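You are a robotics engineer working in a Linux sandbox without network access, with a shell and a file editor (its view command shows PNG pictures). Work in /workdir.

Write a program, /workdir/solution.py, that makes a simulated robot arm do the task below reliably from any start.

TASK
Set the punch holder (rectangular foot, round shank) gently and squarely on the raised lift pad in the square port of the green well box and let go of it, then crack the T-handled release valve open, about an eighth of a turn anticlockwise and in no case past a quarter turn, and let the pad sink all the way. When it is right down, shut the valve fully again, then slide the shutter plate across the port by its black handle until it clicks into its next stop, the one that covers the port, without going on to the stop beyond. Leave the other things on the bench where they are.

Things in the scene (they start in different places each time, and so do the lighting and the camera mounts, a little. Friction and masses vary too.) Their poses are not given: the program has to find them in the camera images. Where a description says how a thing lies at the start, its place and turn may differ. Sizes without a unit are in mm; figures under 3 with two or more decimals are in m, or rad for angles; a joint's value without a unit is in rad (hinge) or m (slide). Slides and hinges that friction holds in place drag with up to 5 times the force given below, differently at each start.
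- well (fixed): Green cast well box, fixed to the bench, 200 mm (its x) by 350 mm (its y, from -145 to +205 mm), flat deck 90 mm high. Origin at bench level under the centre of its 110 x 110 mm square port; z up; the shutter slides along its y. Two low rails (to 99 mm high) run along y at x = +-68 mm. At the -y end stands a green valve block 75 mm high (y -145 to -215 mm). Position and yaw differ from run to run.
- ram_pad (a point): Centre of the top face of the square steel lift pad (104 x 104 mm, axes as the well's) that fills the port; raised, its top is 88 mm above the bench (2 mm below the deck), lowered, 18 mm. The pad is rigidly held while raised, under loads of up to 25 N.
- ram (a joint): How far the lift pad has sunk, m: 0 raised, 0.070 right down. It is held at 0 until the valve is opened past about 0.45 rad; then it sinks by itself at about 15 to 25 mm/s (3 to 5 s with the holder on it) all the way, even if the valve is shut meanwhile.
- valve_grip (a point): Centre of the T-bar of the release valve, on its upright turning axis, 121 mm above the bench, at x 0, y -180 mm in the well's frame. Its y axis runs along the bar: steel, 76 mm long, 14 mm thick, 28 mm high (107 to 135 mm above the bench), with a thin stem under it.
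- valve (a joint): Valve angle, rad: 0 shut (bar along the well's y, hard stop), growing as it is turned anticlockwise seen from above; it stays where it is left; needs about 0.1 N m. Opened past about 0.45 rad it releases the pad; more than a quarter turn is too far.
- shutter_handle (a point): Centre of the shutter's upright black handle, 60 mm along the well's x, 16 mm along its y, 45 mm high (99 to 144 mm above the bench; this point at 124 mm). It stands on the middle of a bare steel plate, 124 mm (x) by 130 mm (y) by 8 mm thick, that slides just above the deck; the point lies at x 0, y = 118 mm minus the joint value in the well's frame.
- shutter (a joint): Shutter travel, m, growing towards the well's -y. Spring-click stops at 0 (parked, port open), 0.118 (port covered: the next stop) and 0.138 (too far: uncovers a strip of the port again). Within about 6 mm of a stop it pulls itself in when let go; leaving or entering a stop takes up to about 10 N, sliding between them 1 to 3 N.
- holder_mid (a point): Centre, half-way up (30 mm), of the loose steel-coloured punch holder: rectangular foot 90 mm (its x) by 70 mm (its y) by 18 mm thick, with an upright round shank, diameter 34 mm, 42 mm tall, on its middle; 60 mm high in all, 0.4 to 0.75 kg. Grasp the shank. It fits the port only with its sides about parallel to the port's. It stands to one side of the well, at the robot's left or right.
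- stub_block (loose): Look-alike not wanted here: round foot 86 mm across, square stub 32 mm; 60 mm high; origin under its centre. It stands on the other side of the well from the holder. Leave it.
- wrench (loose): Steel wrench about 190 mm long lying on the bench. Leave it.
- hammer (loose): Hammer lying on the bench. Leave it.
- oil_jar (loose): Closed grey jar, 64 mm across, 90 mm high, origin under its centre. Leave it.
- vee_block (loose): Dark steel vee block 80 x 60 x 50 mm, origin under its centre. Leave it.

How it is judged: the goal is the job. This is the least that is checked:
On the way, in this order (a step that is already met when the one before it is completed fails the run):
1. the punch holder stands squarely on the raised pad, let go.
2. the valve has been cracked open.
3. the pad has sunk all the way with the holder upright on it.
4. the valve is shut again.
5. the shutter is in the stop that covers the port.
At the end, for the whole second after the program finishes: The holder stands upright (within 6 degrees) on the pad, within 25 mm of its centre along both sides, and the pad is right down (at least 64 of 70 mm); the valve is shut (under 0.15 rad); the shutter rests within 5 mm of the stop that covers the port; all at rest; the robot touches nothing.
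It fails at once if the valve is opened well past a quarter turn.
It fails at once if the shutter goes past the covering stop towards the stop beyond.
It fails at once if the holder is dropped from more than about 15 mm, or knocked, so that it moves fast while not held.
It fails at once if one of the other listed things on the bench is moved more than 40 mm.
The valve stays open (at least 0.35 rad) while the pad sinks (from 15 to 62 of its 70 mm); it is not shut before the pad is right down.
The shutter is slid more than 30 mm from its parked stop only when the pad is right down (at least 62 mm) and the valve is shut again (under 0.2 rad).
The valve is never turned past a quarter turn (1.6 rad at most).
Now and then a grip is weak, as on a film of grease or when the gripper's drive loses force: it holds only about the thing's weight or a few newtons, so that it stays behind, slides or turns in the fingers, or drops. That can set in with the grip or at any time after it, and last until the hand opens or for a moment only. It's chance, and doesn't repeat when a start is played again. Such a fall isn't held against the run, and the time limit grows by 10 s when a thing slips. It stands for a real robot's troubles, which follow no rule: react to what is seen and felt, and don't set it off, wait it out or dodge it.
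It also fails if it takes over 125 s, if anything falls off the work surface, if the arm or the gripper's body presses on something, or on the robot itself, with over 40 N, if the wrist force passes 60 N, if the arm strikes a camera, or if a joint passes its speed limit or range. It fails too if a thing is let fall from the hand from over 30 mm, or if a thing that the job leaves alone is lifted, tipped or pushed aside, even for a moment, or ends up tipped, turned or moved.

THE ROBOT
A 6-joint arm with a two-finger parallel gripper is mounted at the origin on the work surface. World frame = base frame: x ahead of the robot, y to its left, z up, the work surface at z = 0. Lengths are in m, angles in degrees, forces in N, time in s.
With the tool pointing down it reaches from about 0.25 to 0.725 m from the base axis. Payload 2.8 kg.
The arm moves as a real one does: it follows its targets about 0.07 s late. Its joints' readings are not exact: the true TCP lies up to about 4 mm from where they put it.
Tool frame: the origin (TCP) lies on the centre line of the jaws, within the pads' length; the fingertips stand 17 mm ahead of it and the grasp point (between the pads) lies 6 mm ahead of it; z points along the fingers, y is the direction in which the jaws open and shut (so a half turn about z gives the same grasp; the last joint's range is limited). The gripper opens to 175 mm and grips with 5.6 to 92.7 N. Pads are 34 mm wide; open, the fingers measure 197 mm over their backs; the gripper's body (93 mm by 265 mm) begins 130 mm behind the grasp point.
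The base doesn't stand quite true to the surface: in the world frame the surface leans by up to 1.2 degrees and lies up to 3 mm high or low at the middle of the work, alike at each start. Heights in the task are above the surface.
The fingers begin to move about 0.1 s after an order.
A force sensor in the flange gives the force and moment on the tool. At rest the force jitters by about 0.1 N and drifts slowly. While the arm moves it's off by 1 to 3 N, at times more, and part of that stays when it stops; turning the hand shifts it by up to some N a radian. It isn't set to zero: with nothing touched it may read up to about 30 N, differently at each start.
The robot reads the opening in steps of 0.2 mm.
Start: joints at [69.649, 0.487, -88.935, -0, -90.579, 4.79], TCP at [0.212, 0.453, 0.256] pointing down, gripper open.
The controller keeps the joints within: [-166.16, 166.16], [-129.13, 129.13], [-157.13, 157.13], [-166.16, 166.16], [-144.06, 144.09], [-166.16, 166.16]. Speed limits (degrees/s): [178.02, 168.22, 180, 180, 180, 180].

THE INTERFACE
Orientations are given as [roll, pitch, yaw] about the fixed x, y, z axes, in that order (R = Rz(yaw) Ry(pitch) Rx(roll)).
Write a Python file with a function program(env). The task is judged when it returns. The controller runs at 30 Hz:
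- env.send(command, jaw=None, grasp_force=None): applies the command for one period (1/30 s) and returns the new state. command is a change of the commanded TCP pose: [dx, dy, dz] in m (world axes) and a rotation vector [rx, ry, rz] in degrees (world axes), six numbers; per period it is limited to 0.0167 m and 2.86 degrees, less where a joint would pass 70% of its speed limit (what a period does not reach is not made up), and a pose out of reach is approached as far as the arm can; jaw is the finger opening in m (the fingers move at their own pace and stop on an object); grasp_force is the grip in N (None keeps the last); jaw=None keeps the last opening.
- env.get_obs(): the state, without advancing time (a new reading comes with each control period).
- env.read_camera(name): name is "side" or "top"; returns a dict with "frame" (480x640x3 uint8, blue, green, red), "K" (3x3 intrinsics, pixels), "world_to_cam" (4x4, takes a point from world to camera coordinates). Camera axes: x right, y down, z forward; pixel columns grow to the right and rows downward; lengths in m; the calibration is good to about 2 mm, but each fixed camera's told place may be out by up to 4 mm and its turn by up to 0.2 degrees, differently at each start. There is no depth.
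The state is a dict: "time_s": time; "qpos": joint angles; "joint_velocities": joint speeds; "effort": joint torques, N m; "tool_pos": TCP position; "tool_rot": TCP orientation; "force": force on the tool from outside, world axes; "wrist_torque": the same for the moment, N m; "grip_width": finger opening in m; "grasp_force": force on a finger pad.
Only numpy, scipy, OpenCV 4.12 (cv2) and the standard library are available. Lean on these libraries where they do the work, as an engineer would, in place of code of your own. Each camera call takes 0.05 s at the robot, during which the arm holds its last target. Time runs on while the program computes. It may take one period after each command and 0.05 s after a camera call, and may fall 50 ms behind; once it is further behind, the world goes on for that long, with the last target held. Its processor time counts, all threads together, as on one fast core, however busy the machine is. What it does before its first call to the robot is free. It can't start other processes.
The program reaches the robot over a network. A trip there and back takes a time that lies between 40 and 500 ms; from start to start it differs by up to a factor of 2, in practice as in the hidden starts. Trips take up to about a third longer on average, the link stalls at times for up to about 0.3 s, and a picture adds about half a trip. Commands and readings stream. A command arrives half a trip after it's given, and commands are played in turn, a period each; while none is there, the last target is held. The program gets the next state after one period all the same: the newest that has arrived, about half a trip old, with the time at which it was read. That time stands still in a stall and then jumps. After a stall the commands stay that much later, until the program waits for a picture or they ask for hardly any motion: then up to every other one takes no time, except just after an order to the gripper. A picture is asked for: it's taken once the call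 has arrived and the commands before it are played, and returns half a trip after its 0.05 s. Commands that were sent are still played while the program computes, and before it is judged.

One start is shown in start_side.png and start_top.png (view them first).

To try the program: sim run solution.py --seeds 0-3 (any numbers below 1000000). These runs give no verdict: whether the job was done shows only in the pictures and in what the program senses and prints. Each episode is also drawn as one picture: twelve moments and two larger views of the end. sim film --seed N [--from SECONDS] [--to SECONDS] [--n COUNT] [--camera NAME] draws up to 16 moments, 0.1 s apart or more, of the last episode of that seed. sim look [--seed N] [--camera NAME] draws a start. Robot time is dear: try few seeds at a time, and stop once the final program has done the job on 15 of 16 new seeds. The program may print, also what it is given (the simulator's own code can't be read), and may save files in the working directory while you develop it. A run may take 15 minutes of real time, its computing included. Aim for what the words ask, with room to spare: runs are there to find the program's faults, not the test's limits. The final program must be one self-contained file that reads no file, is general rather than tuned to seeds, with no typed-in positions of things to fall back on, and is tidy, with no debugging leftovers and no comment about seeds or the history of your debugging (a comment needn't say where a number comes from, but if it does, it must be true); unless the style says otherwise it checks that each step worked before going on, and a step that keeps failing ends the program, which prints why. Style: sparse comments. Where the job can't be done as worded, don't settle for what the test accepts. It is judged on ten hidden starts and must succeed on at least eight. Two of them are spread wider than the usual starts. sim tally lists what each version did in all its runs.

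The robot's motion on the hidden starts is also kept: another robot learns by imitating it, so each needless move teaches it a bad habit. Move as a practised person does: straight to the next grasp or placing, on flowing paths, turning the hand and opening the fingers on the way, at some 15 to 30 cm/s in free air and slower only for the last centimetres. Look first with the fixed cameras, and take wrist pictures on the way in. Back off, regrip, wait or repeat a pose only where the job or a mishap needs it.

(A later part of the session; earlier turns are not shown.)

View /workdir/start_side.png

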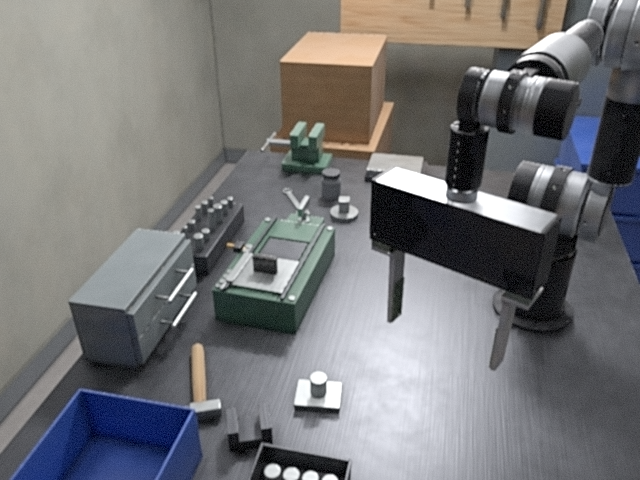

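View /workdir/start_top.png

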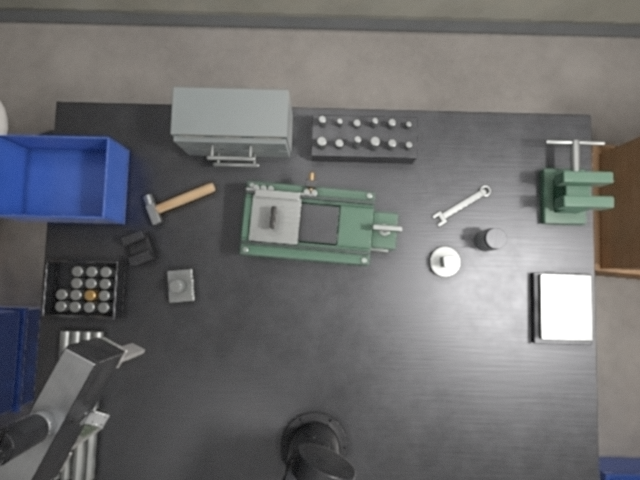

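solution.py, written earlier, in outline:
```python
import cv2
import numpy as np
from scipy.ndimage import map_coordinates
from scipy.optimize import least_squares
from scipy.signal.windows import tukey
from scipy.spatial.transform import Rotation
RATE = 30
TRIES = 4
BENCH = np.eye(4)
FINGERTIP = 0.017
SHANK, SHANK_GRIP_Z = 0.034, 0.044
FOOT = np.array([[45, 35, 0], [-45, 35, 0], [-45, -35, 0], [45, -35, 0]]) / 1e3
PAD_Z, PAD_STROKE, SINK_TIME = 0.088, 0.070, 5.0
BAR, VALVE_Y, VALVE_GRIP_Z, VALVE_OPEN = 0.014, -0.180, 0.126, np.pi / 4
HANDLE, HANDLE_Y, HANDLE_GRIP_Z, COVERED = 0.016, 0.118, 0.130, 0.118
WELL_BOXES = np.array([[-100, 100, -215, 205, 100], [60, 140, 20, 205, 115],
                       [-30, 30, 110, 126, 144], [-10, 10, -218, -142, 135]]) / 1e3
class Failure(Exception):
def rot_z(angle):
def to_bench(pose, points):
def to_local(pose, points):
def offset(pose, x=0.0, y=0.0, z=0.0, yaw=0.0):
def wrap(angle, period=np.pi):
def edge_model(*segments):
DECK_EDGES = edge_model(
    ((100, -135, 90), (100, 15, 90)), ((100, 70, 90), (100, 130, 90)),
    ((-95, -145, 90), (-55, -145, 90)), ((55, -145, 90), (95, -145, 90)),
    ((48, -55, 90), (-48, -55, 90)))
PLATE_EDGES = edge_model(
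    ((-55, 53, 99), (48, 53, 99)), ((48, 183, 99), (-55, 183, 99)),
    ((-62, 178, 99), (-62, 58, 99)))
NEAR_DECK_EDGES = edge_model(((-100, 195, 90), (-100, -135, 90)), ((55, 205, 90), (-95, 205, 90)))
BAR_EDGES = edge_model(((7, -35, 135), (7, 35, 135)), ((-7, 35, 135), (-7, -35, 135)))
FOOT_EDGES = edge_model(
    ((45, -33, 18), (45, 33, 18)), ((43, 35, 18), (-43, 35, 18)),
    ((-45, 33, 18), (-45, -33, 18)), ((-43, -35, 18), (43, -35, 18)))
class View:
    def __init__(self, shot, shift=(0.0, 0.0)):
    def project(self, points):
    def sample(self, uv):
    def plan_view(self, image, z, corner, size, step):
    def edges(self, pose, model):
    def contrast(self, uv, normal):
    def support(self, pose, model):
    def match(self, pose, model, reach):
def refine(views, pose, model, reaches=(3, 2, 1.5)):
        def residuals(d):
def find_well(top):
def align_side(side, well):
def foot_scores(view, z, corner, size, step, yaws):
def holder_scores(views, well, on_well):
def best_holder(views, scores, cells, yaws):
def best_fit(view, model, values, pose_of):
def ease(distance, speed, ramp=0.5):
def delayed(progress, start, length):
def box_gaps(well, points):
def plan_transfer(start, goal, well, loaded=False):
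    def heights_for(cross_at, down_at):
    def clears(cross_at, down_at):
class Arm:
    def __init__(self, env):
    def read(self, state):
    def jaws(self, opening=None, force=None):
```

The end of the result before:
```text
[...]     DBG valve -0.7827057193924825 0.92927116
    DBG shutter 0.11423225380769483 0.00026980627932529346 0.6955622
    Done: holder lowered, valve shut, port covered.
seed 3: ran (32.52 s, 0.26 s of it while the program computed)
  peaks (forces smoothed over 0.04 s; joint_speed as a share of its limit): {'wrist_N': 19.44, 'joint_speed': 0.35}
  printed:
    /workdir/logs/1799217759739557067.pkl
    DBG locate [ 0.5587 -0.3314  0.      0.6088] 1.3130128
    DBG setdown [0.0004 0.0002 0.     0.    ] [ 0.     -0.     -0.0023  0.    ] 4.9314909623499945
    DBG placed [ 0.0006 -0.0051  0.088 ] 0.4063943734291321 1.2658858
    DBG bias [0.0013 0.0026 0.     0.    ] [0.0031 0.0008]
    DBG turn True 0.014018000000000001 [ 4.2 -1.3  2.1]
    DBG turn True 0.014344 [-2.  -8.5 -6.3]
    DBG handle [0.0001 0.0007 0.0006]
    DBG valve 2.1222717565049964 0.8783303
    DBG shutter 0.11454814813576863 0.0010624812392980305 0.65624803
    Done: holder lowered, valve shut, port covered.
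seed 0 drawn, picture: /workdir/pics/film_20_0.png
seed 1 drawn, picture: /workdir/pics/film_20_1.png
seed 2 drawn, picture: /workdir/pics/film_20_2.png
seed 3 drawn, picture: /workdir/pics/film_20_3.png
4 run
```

View /workdir/pics/film_20_0.png

```bash
cd /workdir; cat > show.py <<'E'
import pickle,numpy as np,sys
np.set_printoptions(precision=1,suppress=True,linewidth=200)
log,pics=pickle.load(open(sys.argv[1],'rb'));a,b,st=map(float,sys.argv[2:5])
c=np.cumsum([l[0] for l in log],0);p0=log[0][2]['tool_pos'];f0=log[0][2]['force']
for i,(cm,k,o) in enumerate(log):
    if a<=o['time_s']<=b and (i%st==0 or k): print(round(o['time_s'],2),(c[i,:3]+p0)*1e3,o['tool_pos']*1e3,round(o['tool_rot'][2],1),o['force']-f0,round(o['grip_width']*1e3,1),round(o['grasp_force'],1),k or '')
E
python3 show.py logs/1799217759739987687.pkl 0 13 3
cat > sk.py <<'E'
from solution import *
import pickle,glob
rows=[]
for f in sorted(glob.glob('logs/*.pkl'))[-4:]:
    log,pics=pickle.load(open(f,'rb'))
    w=find_well(View(pics[0][3]));row=[]
    P=[p for p in pics[2:-2]]
    P=P[:2]+[P[int(k)] for k in np.linspace(2,len(P)-2,min(7,len(P)-3))]+P[-1:]
    for n,i,t,r in P:
        c=View(r).project(to_bench(w,[0,0,.1])).astype(int)-[40,40]
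        im=cv2.resize(r['frame'][c[1]:c[1]+80,c[0]:c[0]+80],(200,200),interpolation=cv2.INTER_CUBIC)
        cv2.putText(im,'%.1f'%t,(2,15),0,.5,(0,0,255));row.append(im)
    while len(row)<10: row.append(row[-1]*0)
    rows.append(np.hstack(row))
cv2.imwrite('z.png',np.vstack(rows))
E
python3 sk.py
```

View /workdir/z.png

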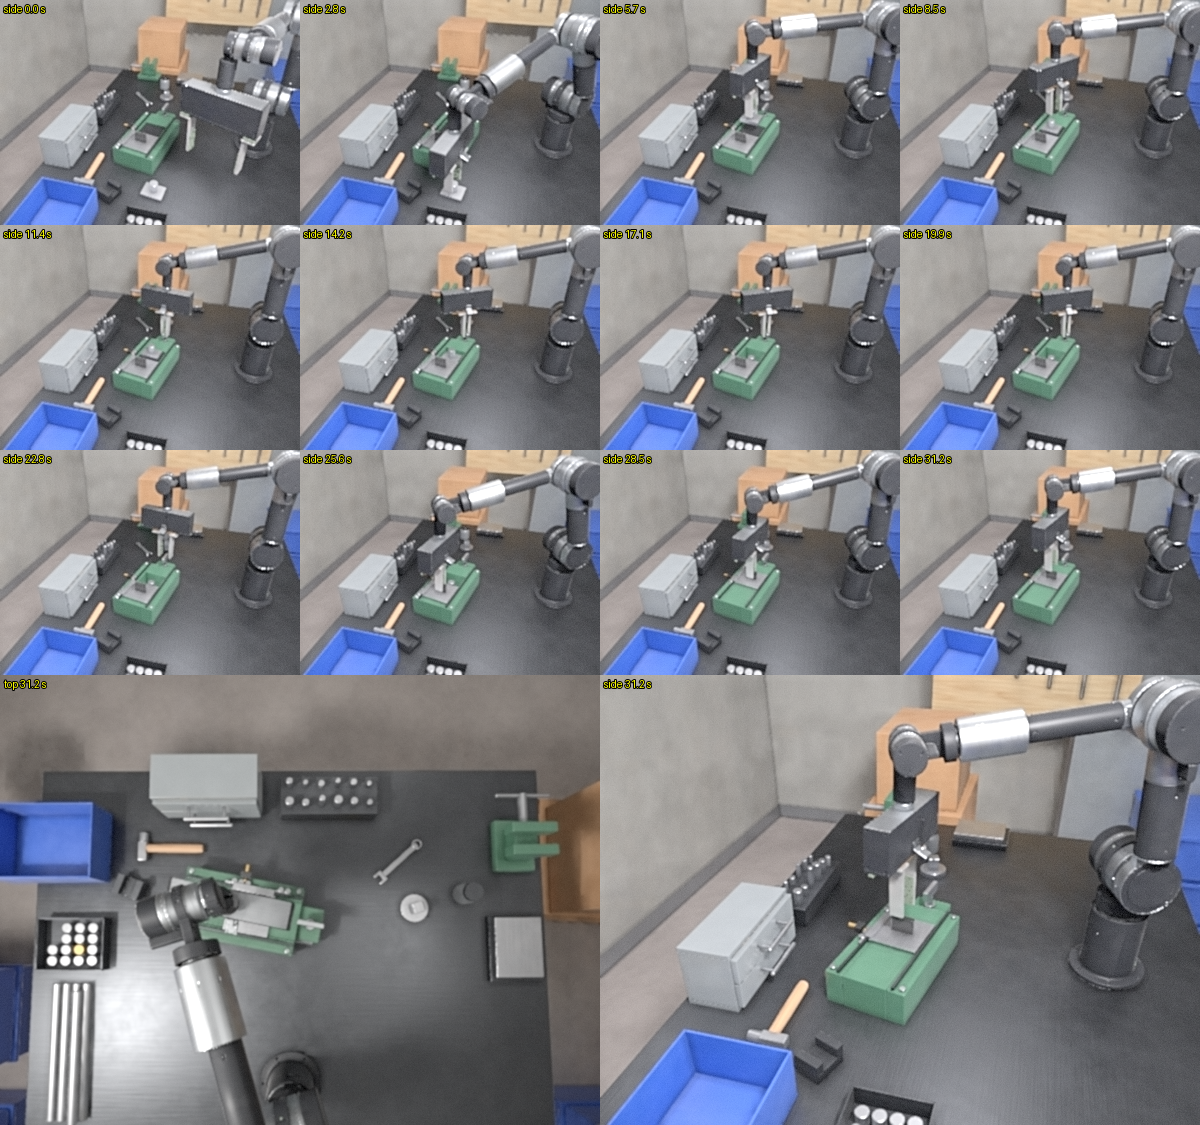

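```text
1.01 [212.4 452.3 254.9] [212.3 452.3 254.9] 64.9 [0. 0. 0.] 174.9 0.0 {'jaw': 0.064, 'grasp_force': 30}
1.12 [214.9 451.9 254.9] [212.3 452.3 254.9] 64.9 [-0.1  0.  -0.1] 174.9 0.0 
1.22 [223.6 450.6 254.7] [212.3 452.3 254.9] 64.9 [0.  0.1 0. ] 174.9 0.0 
1.32 [240.2 448.1 252.8] [212.3 452.3 254.9] 64.9 [ 0.2 -0.   0.3] 174.9 0.0 
1.42 [263.6 444.5 247.2] [212.3 452.3 254.9] 64.7 [ 0.3 -0.3 -1. ] 170.8 0.0 
1.52 [290.1 440.4 237.3] [215.9 452.3 256.3] 63.5 [-0.9  0.2 -0.9] 147.5 0.0 
1.62 [316.8 436.3 223.3] [227.1 450.8 256.5] 60.4 [-1.3 -0.3 -0.8] 122.6 0.0 
1.73 [343.6 432.2 206.5] [245.8 446.9 253.6] 55.2 [-1.1 -1.7 -0.7] 97.3 0.0 
1.82 [370.4 428.  189. ] [270.9 443.3 246.7] 48.4 [ 0.8  0.1 -0.6] 72.7 0.0 
1.93 [397.1 423.8 171.5] [298.2 439.  235.2] 41.1 [-3.1 -1.4  1.4] 65.0 0.0 
2.02 [423.9 419.7 153.9] [325.2 434.6 219.9] 33.8 [-1.8  1.1  0.1] 64.1 0.0 
2.12 [448.8 415.8 136.4] [351.9 430.3 202.6] 26.4 [-1.3 -0.1 -0.4] 64.1 0.0 
2.22 [467.9 412.8 118.8] [376.3 426.4 186.4] 19.7 [-0.9  0.4 -1.3] 64.1 0.0 
2.32 [479.3 411.  101.2] [403.1 422.3 168.9] 12.4 [-0.4 -0.8 -0.6] 64.1 0.0 
2.42 [483.6 410.2  83.7] [431.8 417.9 149.9] 4.7 [-1.9  1.2  1.3] 64.1 0.0 
2.52 [484.1 410.1  67.6] [455.5 414.1 132. ] -1.6 [-0.6 -2.   1.2] 64.1 0.0 
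2.62 [484.2 410.   54.7] [472.5 411.2 113.8] -6.1 [-0.1 -1.9  0.4] 64.1 0.0 
2.73 [484.2 409.9  46.1] [481.8 410.1  96.6] -8.5 [ 1.  -0.1 -0.7] 64.1 0.0 
2.83 [484.2 409.9  41.8] [485.3 411.   80.5] -9.3 [-2.8 -1.2 -1.2] 64.1 0.0 
2.92 [484.2 409.9  40.6] [484.8 410.6  64.9] -9.3 [-2.2  0.3 -0.9] 64.1 0.0 
2.99 [484.2 409.9  40.6] [484.4 410.2  56.3] -9.3 [-0.9 -1.8 -0.3] 64.1 0.0 {'jaw': 0.0, 'grasp_force': 30}
3.02 [484.2 409.9  40.6] [484.3 410.1  52.7] -9.3 [-1.4 -1.7 -1. ] 64.1 0.0 
3.12 [484.2 409.9  40.6] [484.2 410.1  45.2] -9.3 [-1.7 -1.  -0.8] 64.1 0.0 
3.23 [484.2 409.9  40.6] [484.4 410.1  42.1] -9.3 [-1.5 -1.7 -0.2] 64.1 0.0 
3.32 [484.2 409.9  40.6] [484.6 410.3  41.7] -9.3 [-1.5 -1.2  0.9] 64.1 0.0 
3.42 [484.2 409.9  40.6] [484.7 410.3  41.7] -9.3 [-1.3 -1.4  0.1] 57.1 0.0 
3.51 [484.2 409.9  40.6] [484.7 410.3  41.7] -9.3 [-1.1 -1.2  0.7] 36.5 0.0 
3.62 [484.2 409.9  40.6] [484.7 410.3  41.7] -9.3 [-1.3 -1.1  1.7] 33.4 30.0 
3.72 [484.2 409.9  41.9] [484.7 410.3  41.7] -9.3 [-1.7 -1.1  1.9] 33.4 30.0 
3.83 [484.2 410.   48.6] [484.7 410.3  41.7] -9.3 [-1.5 -0.9  3.9] 33.4 30.0 
3.92 [484.1 410.   62. ] [484.7 410.3  41.7] -9.3 [-1.9 -0.7  4.1] 33.4 30.0 
4.03 [484.1 410.2  80.3] [484.7 410.3  41.7] -9.3 [-1.6 -0.8  4.3] 33.4 30.0 
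4.12 [484.1 409.8  99.4] [484.5 410.1  41.7] -9.3 [ 0.4  0.2 -3.8] 33.4 30.0 
4.22 [484.4 405.6 118.5] [481.5 407.2  46.7] -9.3 [ -2.5  -1.7 -10.5] 33.4 30.0 
4.33 [485.5 394.2 137.7] [482.4 408.   63.7] -9.3 [-0.3 -1.5 -8.4] 33.4 30.0 
4.42 [487.3 374.9 157. ] [484.  409.5  85.3] -9.4 [-2.8 -0.8 -6.8] 33.4 30.0 
4.53 [489.7 349.9 176.3] [483.8 409.3 105.1] -9.3 [-3.4  0.6 -5.7] 33.4 30.0 
4.62 [492.3 323.  194.7] [483.4 404.9 122.2] -9.1 [-1.6  0.1 -5.3] 33.4 30.0 
4.72 [494.9 296.1 208.3] [485.  391.2 143.5] -8.8 [-0.8  1.  -6.2] 33.4 30.0 
4.82 [497.5 269.1 215.1] [487.8 372.5 162.4] -8.7 [-0.   2.8 -7. ] 33.4 30.0 
4.92 [500.2 242.1 216.6] [490.6 343.9 183.6] -8.5 [-3.2 -1.7 -7.5] 33.4 30.0 
5.02 [502.8 215.2 216.8] [493.5 319.  200.2] -8.3 [-2.6 -1.4 -5.3] 33.4 30.0 
5.12 [505.4 188.2 216.8] [496.9 289.8 213.5] -8.1 [-1.3 -2.7 -5.7] 33.4 30.0 
5.22 [508.1 161.1 215.8] [499.7 262.7 218.3] -7.8 [-1.  -0.7 -7. ] 33.4 30.0 
5.33 [510.7 134.4 212.7] [501.5 235.1 218.6] -7.6 [-0.5 -0.2 -7.6] 33.4 30.0 
5.42 [513.1 110.7 206.9] [503.  209.7 218.4] -7.4 [-3.3  0.7 -7.1] 33.4 30.0 
5.53 [514.7  93.8 198.7] [505.5 180.2 218.2] -7.1 [-4.2 -0.8 -6.4] 33.4 30.0 
5.62 [515.6  84.8 188.7] [508.5 153.3 216.8] -6.9 [-1.8 -0.6 -5.6] 33.4 30.0 
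5.72 [515.9  82.2 178.2] [511.  129.2 213.4] -6.7 [-0.2 -2.6 -5.2] 33.4 30.0 
5.83 [516.   82.  167.6] [513.5 105.  206.4] -6.6 [-1.1 -2.8 -6.2] 33.4 30.0 
5.92 [516.  82. 157.] [515.1  90.3 197.4] -6.5 [-2.4 -4.6 -6.3] 33.4 30.0 
5.96 [516.   82.  153.7] [515.5  87.2 194.1] -6.5 [-2.3 -2.3 -7.2] 33.4 30.0 {'jaw': None, 'grasp_force': 11}
6.02 [516.   81.9 147.4] [516.   83.9 188.4] -6.4 [-1.6 -2.4 -6.9] 33.4 30.0 
6.12 [516.1  81.9 139.9] [516.4  82.5 177.1] -6.3 [-1.4 -0.9 -6. ] 33.4 30.0 
6.22 [516.1  81.9 134.9] [516.4  82.5 165.7] -6.3 [-1.6 -1.  -6.7] 33.4 30.0 
6.33 [516.1  81.8 132.4] [516.2  82.5 154.5] -6.3 [-1.4 -0.8 -7.3] 33.7 11.0 
6.42 [516.1  81.8 131.6] [516.   82.6 145.1] -6.3 [-1.3 -1.4 -7.8] 33.7 11.0 
6.52 [516.1  81.8 131.4] [515.8  82.6 138.7] -6.3 [-5.7 -1.8 -2.7] 33.7 11.0 
6.62 [516.1  81.8 131.1] [516.5  82.4 137.1] -6.3 [-7.5 -2.9 22.3] 33.7 11.0 
6.72 [516.1  81.8 130.8] [517.2  82.3 136.3] -6.3 [-6.1 -3.5 21.9] 33.7 11.0 
6.83 [516.1  81.8 130.5] [517.3  82.3 136. ] -6.3 [-6.5 -3.7 23.5] 33.7 11.0 
6.92 [516.1  81.8 130.2] [517.3  82.3 135.9] -6.3 [-6.6 -3.7 23.8] 33.7 11.0 
7.02 [516.1  81.8 129.9] [517.5  82.3 135.7] -6.3 [-5.4 -5.5 24.1] 33.7 11.0 
7.12 [516.1  81.8 129.6] [517.7  82.3 135.4] -6.4 [-5.2 -4.8 23.9] 33.7 11.0 
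7.22 [516.1  81.8 129.3] [517.8  82.2 135.1] -6.4 [-5.4 -5.3 24. ] 33.7 11.0 
7.32 [516.1  81.8 129. ] [517.9  82.2 134.9] -6.4 [-5.9 -5.7 23.1] 33.7 11.0 
7.42 [516.1  81.8 128.7] [518.   82.2 134.6] -6.4 [-5.2 -6.  23.4] 33.7 11.0 
7.53 [516.1  81.8 128.4] [518.1  82.2 134.3] -6.4 [-4.3 -6.  23.6] 33.7 11.0 
7.62 [516.1  81.8 128.1] [518.2  82.2 134.1] -6.4 [-4.2 -6.  24.1] 33.7 11.0 
7.72 [516.1  81.8 127.8] [518.3  82.2 133.9] -6.4 [-4.1 -6.9 23. ] 33.7 11.0 
7.82 [516.1  81.8 127.5] [518.4  82.2 133.5] -6.4 [-3.7 -6.6 24.4] 33.7 11.0 
7.86 [516.1  81.8 127.5] [518.4  82.2 133.4] -6.4 [-4.3 -6.6 24.1] 33.7 11.0 {'jaw': 0.064, 'grasp_force': 30}
7.92 [516.1  81.8 127.5] [518.5  82.2 133.2] -6.4 [-3.6 -6.4 23.7] 33.7 11.0 
8.03 [516.1  81.8 127.5] [518.5  82.2 133. ] -6.4 [-3.2 -6.6 24.2] 33.7 11.0 
8.12 [516.1  81.8 127.6] [518.6  82.2 132.7] -6.4 [-2.9 -6.3 24.9] 33.7 11.0 {'jaw': 0.05, 'grasp_force': None}
8.22 [516.1  81.8 130.7] [518.6  82.1 132.7] -6.4 [-3.7 -6.6 26.2] 33.4 30.0 
8.32 [516.1  81.9 140.1] [517.8  82.2 130.2] -6.4 [-1.5 -0.4  0.3] 49.1 0.0 
8.43 [516.   82.  155.3] [516.8  81.9 128.7] -6.4 [-0.9 -1.4  0.2] 62.1 0.0 
8.53 [515.9  82.  171.4] [516.8  81.9 128.6] -6.4 [-0.8 -1.1 -0.2] 61.0 0.0 
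8.62 [515.5  79.4 183.1] [515.1  81.7 130.5] -6.4 [-1.5 -1.5 -2.6] 51.5 0.0 
8.72 [514.1  71.2 188.1] [514.6  81.6 140.6] -6.4 [-1.  -1.3 -3.1] 50.2 0.0 
8.82 [512.   58.1 188.7] [515.9  81.9 158.4] -6.4 [-1.1 -2.   0.2] 50.0 0.0 
8.92 [509.6  43.8 188.8] [516.7  82.  175. ] -6.6 [-1.8 -0.4  0.4] 50.0 0.0 
9.03 [507.3  29.6 188.9] [516.1  78.4 186.1] -9.1 [-2.4 -0.7  0.9] 50.0 0.0 
9.12 [504.9  15.3 189. ] [515.4  69.  190.4] -14.4 [-0.5 -1.5  0.5] 50.0 0.0 
9.22 [502.6   1.  189.1] [513.4  55.1 191.1] -21.5 [-0.2 -0.8 -2.9] 50.0 0.0 
9.32 [500.3 -13.3 189.1] [511.   41.6 190.9] -28.4 [-2.2 -1.4  0.1] 50.0 0.0 
9.43 [497.9 -27.6 189.2] [508.4  25.9 191. ] -36.6 [-1.7  0.6  1.2] 50.0 0.0 
9.53 [495.6 -41.9 189.3] [506.1  11.6 191.1] -44.1 [-2.9 -1.8 -1.6] 50.0 0.0 
9.62 [493.2 -56.1 189.4] [503.8  -2.7 191.2] -51.6 [-3.2 -1.5  0.8] 50.0 0.0 
9.71 [490.9 -70.4 189.4] [501.9 -14.7 191.3] -57.9 [-0.5 -2.2 -0. ] 50.0 0.0 
9.82 [488.7 -83.5 188.8] [499.3 -31.4 191.4] -66.7 [-1.7 -1.5 -1.3] 50.0 0.0 
9.93 [487.4 -91.8 185.3] [497.  -45.7 191.4] -74.2 [-4.2 -1.4  0.2] 50.0 0.0 
10.03 [487.  -94.4 177.6] [494.6 -60.1 191.5] -81.7 [-3.5  2.6  1.5] 50.0 0.0 
10.12 [487.  -94.6 166.3] [492.3 -74.3 191.5] -89.1 [-2.4 -0.7  0.2] 50.0 0.0 
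10.22 [487.1 -94.7 153.2] [489.4 -86.3 190.5] -95.1 [-2.8 -1.3  0.7] 50.0 0.0 
10.32 [487.1 -94.8 141. ] [487.9 -93.  186.9] -98.4 [-2.3 -1.1  0.2] 50.0 0.0 
10.43 [487.1 -94.8 131.9] [488.2 -94.4 178.1] -99.2 [-3.1  0.5  1.2] 50.0 0.0 
10.51 [487.2 -94.8 127.1] [487.8 -94.4 166.8] -99.3 [-2.6  1.2  0.9] 50.0 0.0 
10.62 [487.2 -94.8 125.6] [487.  -94.3 149.7] -99.3 [-2.5  1.1 -1. ] 50.0 0.0 
10.69 [487.2 -94.8 125.6] [486.8 -94.3 141.3] -99.3 [-1.6  2.2 -0.3] 50.0 0.0 {'jaw': 0.0, 'grasp_force': 8}
10.72 [487.2 -94.8 125.6] [486.7 -94.2 137.7] -99.3 [-2.7  1.9 -0.8] 50.0 0.0 
10.82 [487.2 -94.8 125.6] [486.7 -94.2 129.8] -99.3 [-3.1  0.2 -0.7] 50.0 0.0 
10.91 [487.2 -94.8 125.6] [486.9 -94.3 126.8] -99.3 [-2.8  0.1 -0.4] 50.0 0.0 
11.02 [487.2 -94.8 125.6] [487.3 -94.3 126.2] -99.3 [-2.9  0.4  0.3] 50.0 0.0 
11.12 [487.2 -94.8 125.6] [487.4 -94.3 126.1] -99.3 [-2.6  0.3  0.2] 41.4 0.0 
11.22 [487.2 -94.8 125.6] [486.9 -94.2 126.1] -99.3 [-22.2   5.2   8.9] 19.1 8.4 
11.32 [487.2 -94.8 125.6] [484.6 -93.8 125.9] -99.3 [-17.2   8.9  14.9] 14.5 7.9 
11.39 [487.1 -94.8 125.6] [484.6 -93.8 125.9] -99.3 [-17.7   8.8  15. ] 14.5 7.9 {'jaw': None, 'grasp_force': 22}
11.43 [487.1 -94.8 125.6] [484.6 -93.8 125.9] -99.3 [-17.7   8.9  15.1] 14.5 7.9 
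11.52 [486.5 -94.6 125.7] [484.6 -93.8 125.9] -99.3 [-17.2   8.9  14.9] 14.5 7.9 
11.62 [485.4 -94.2 125.8] [484.6 -93.8 125.9] -99.3 [-16.9   9.1  14.9] 14.5 7.9 
11.72 [484.6 -93.9 125.9] [484.5 -93.8 125.9] -99.3 [-17.9   8.8  16.5] 14.2 21.9 
11.82 [484.4 -93.8 125.9] [484.5 -93.8 125.9] -99.3 [-16.9   9.   20. ] 14.2 21.9 
12.97 [484.3 -93.8 126. ] [484.3 -93.8 126. ] -99.3 [-4.   7.1  9.5] 14.2 21.9
```

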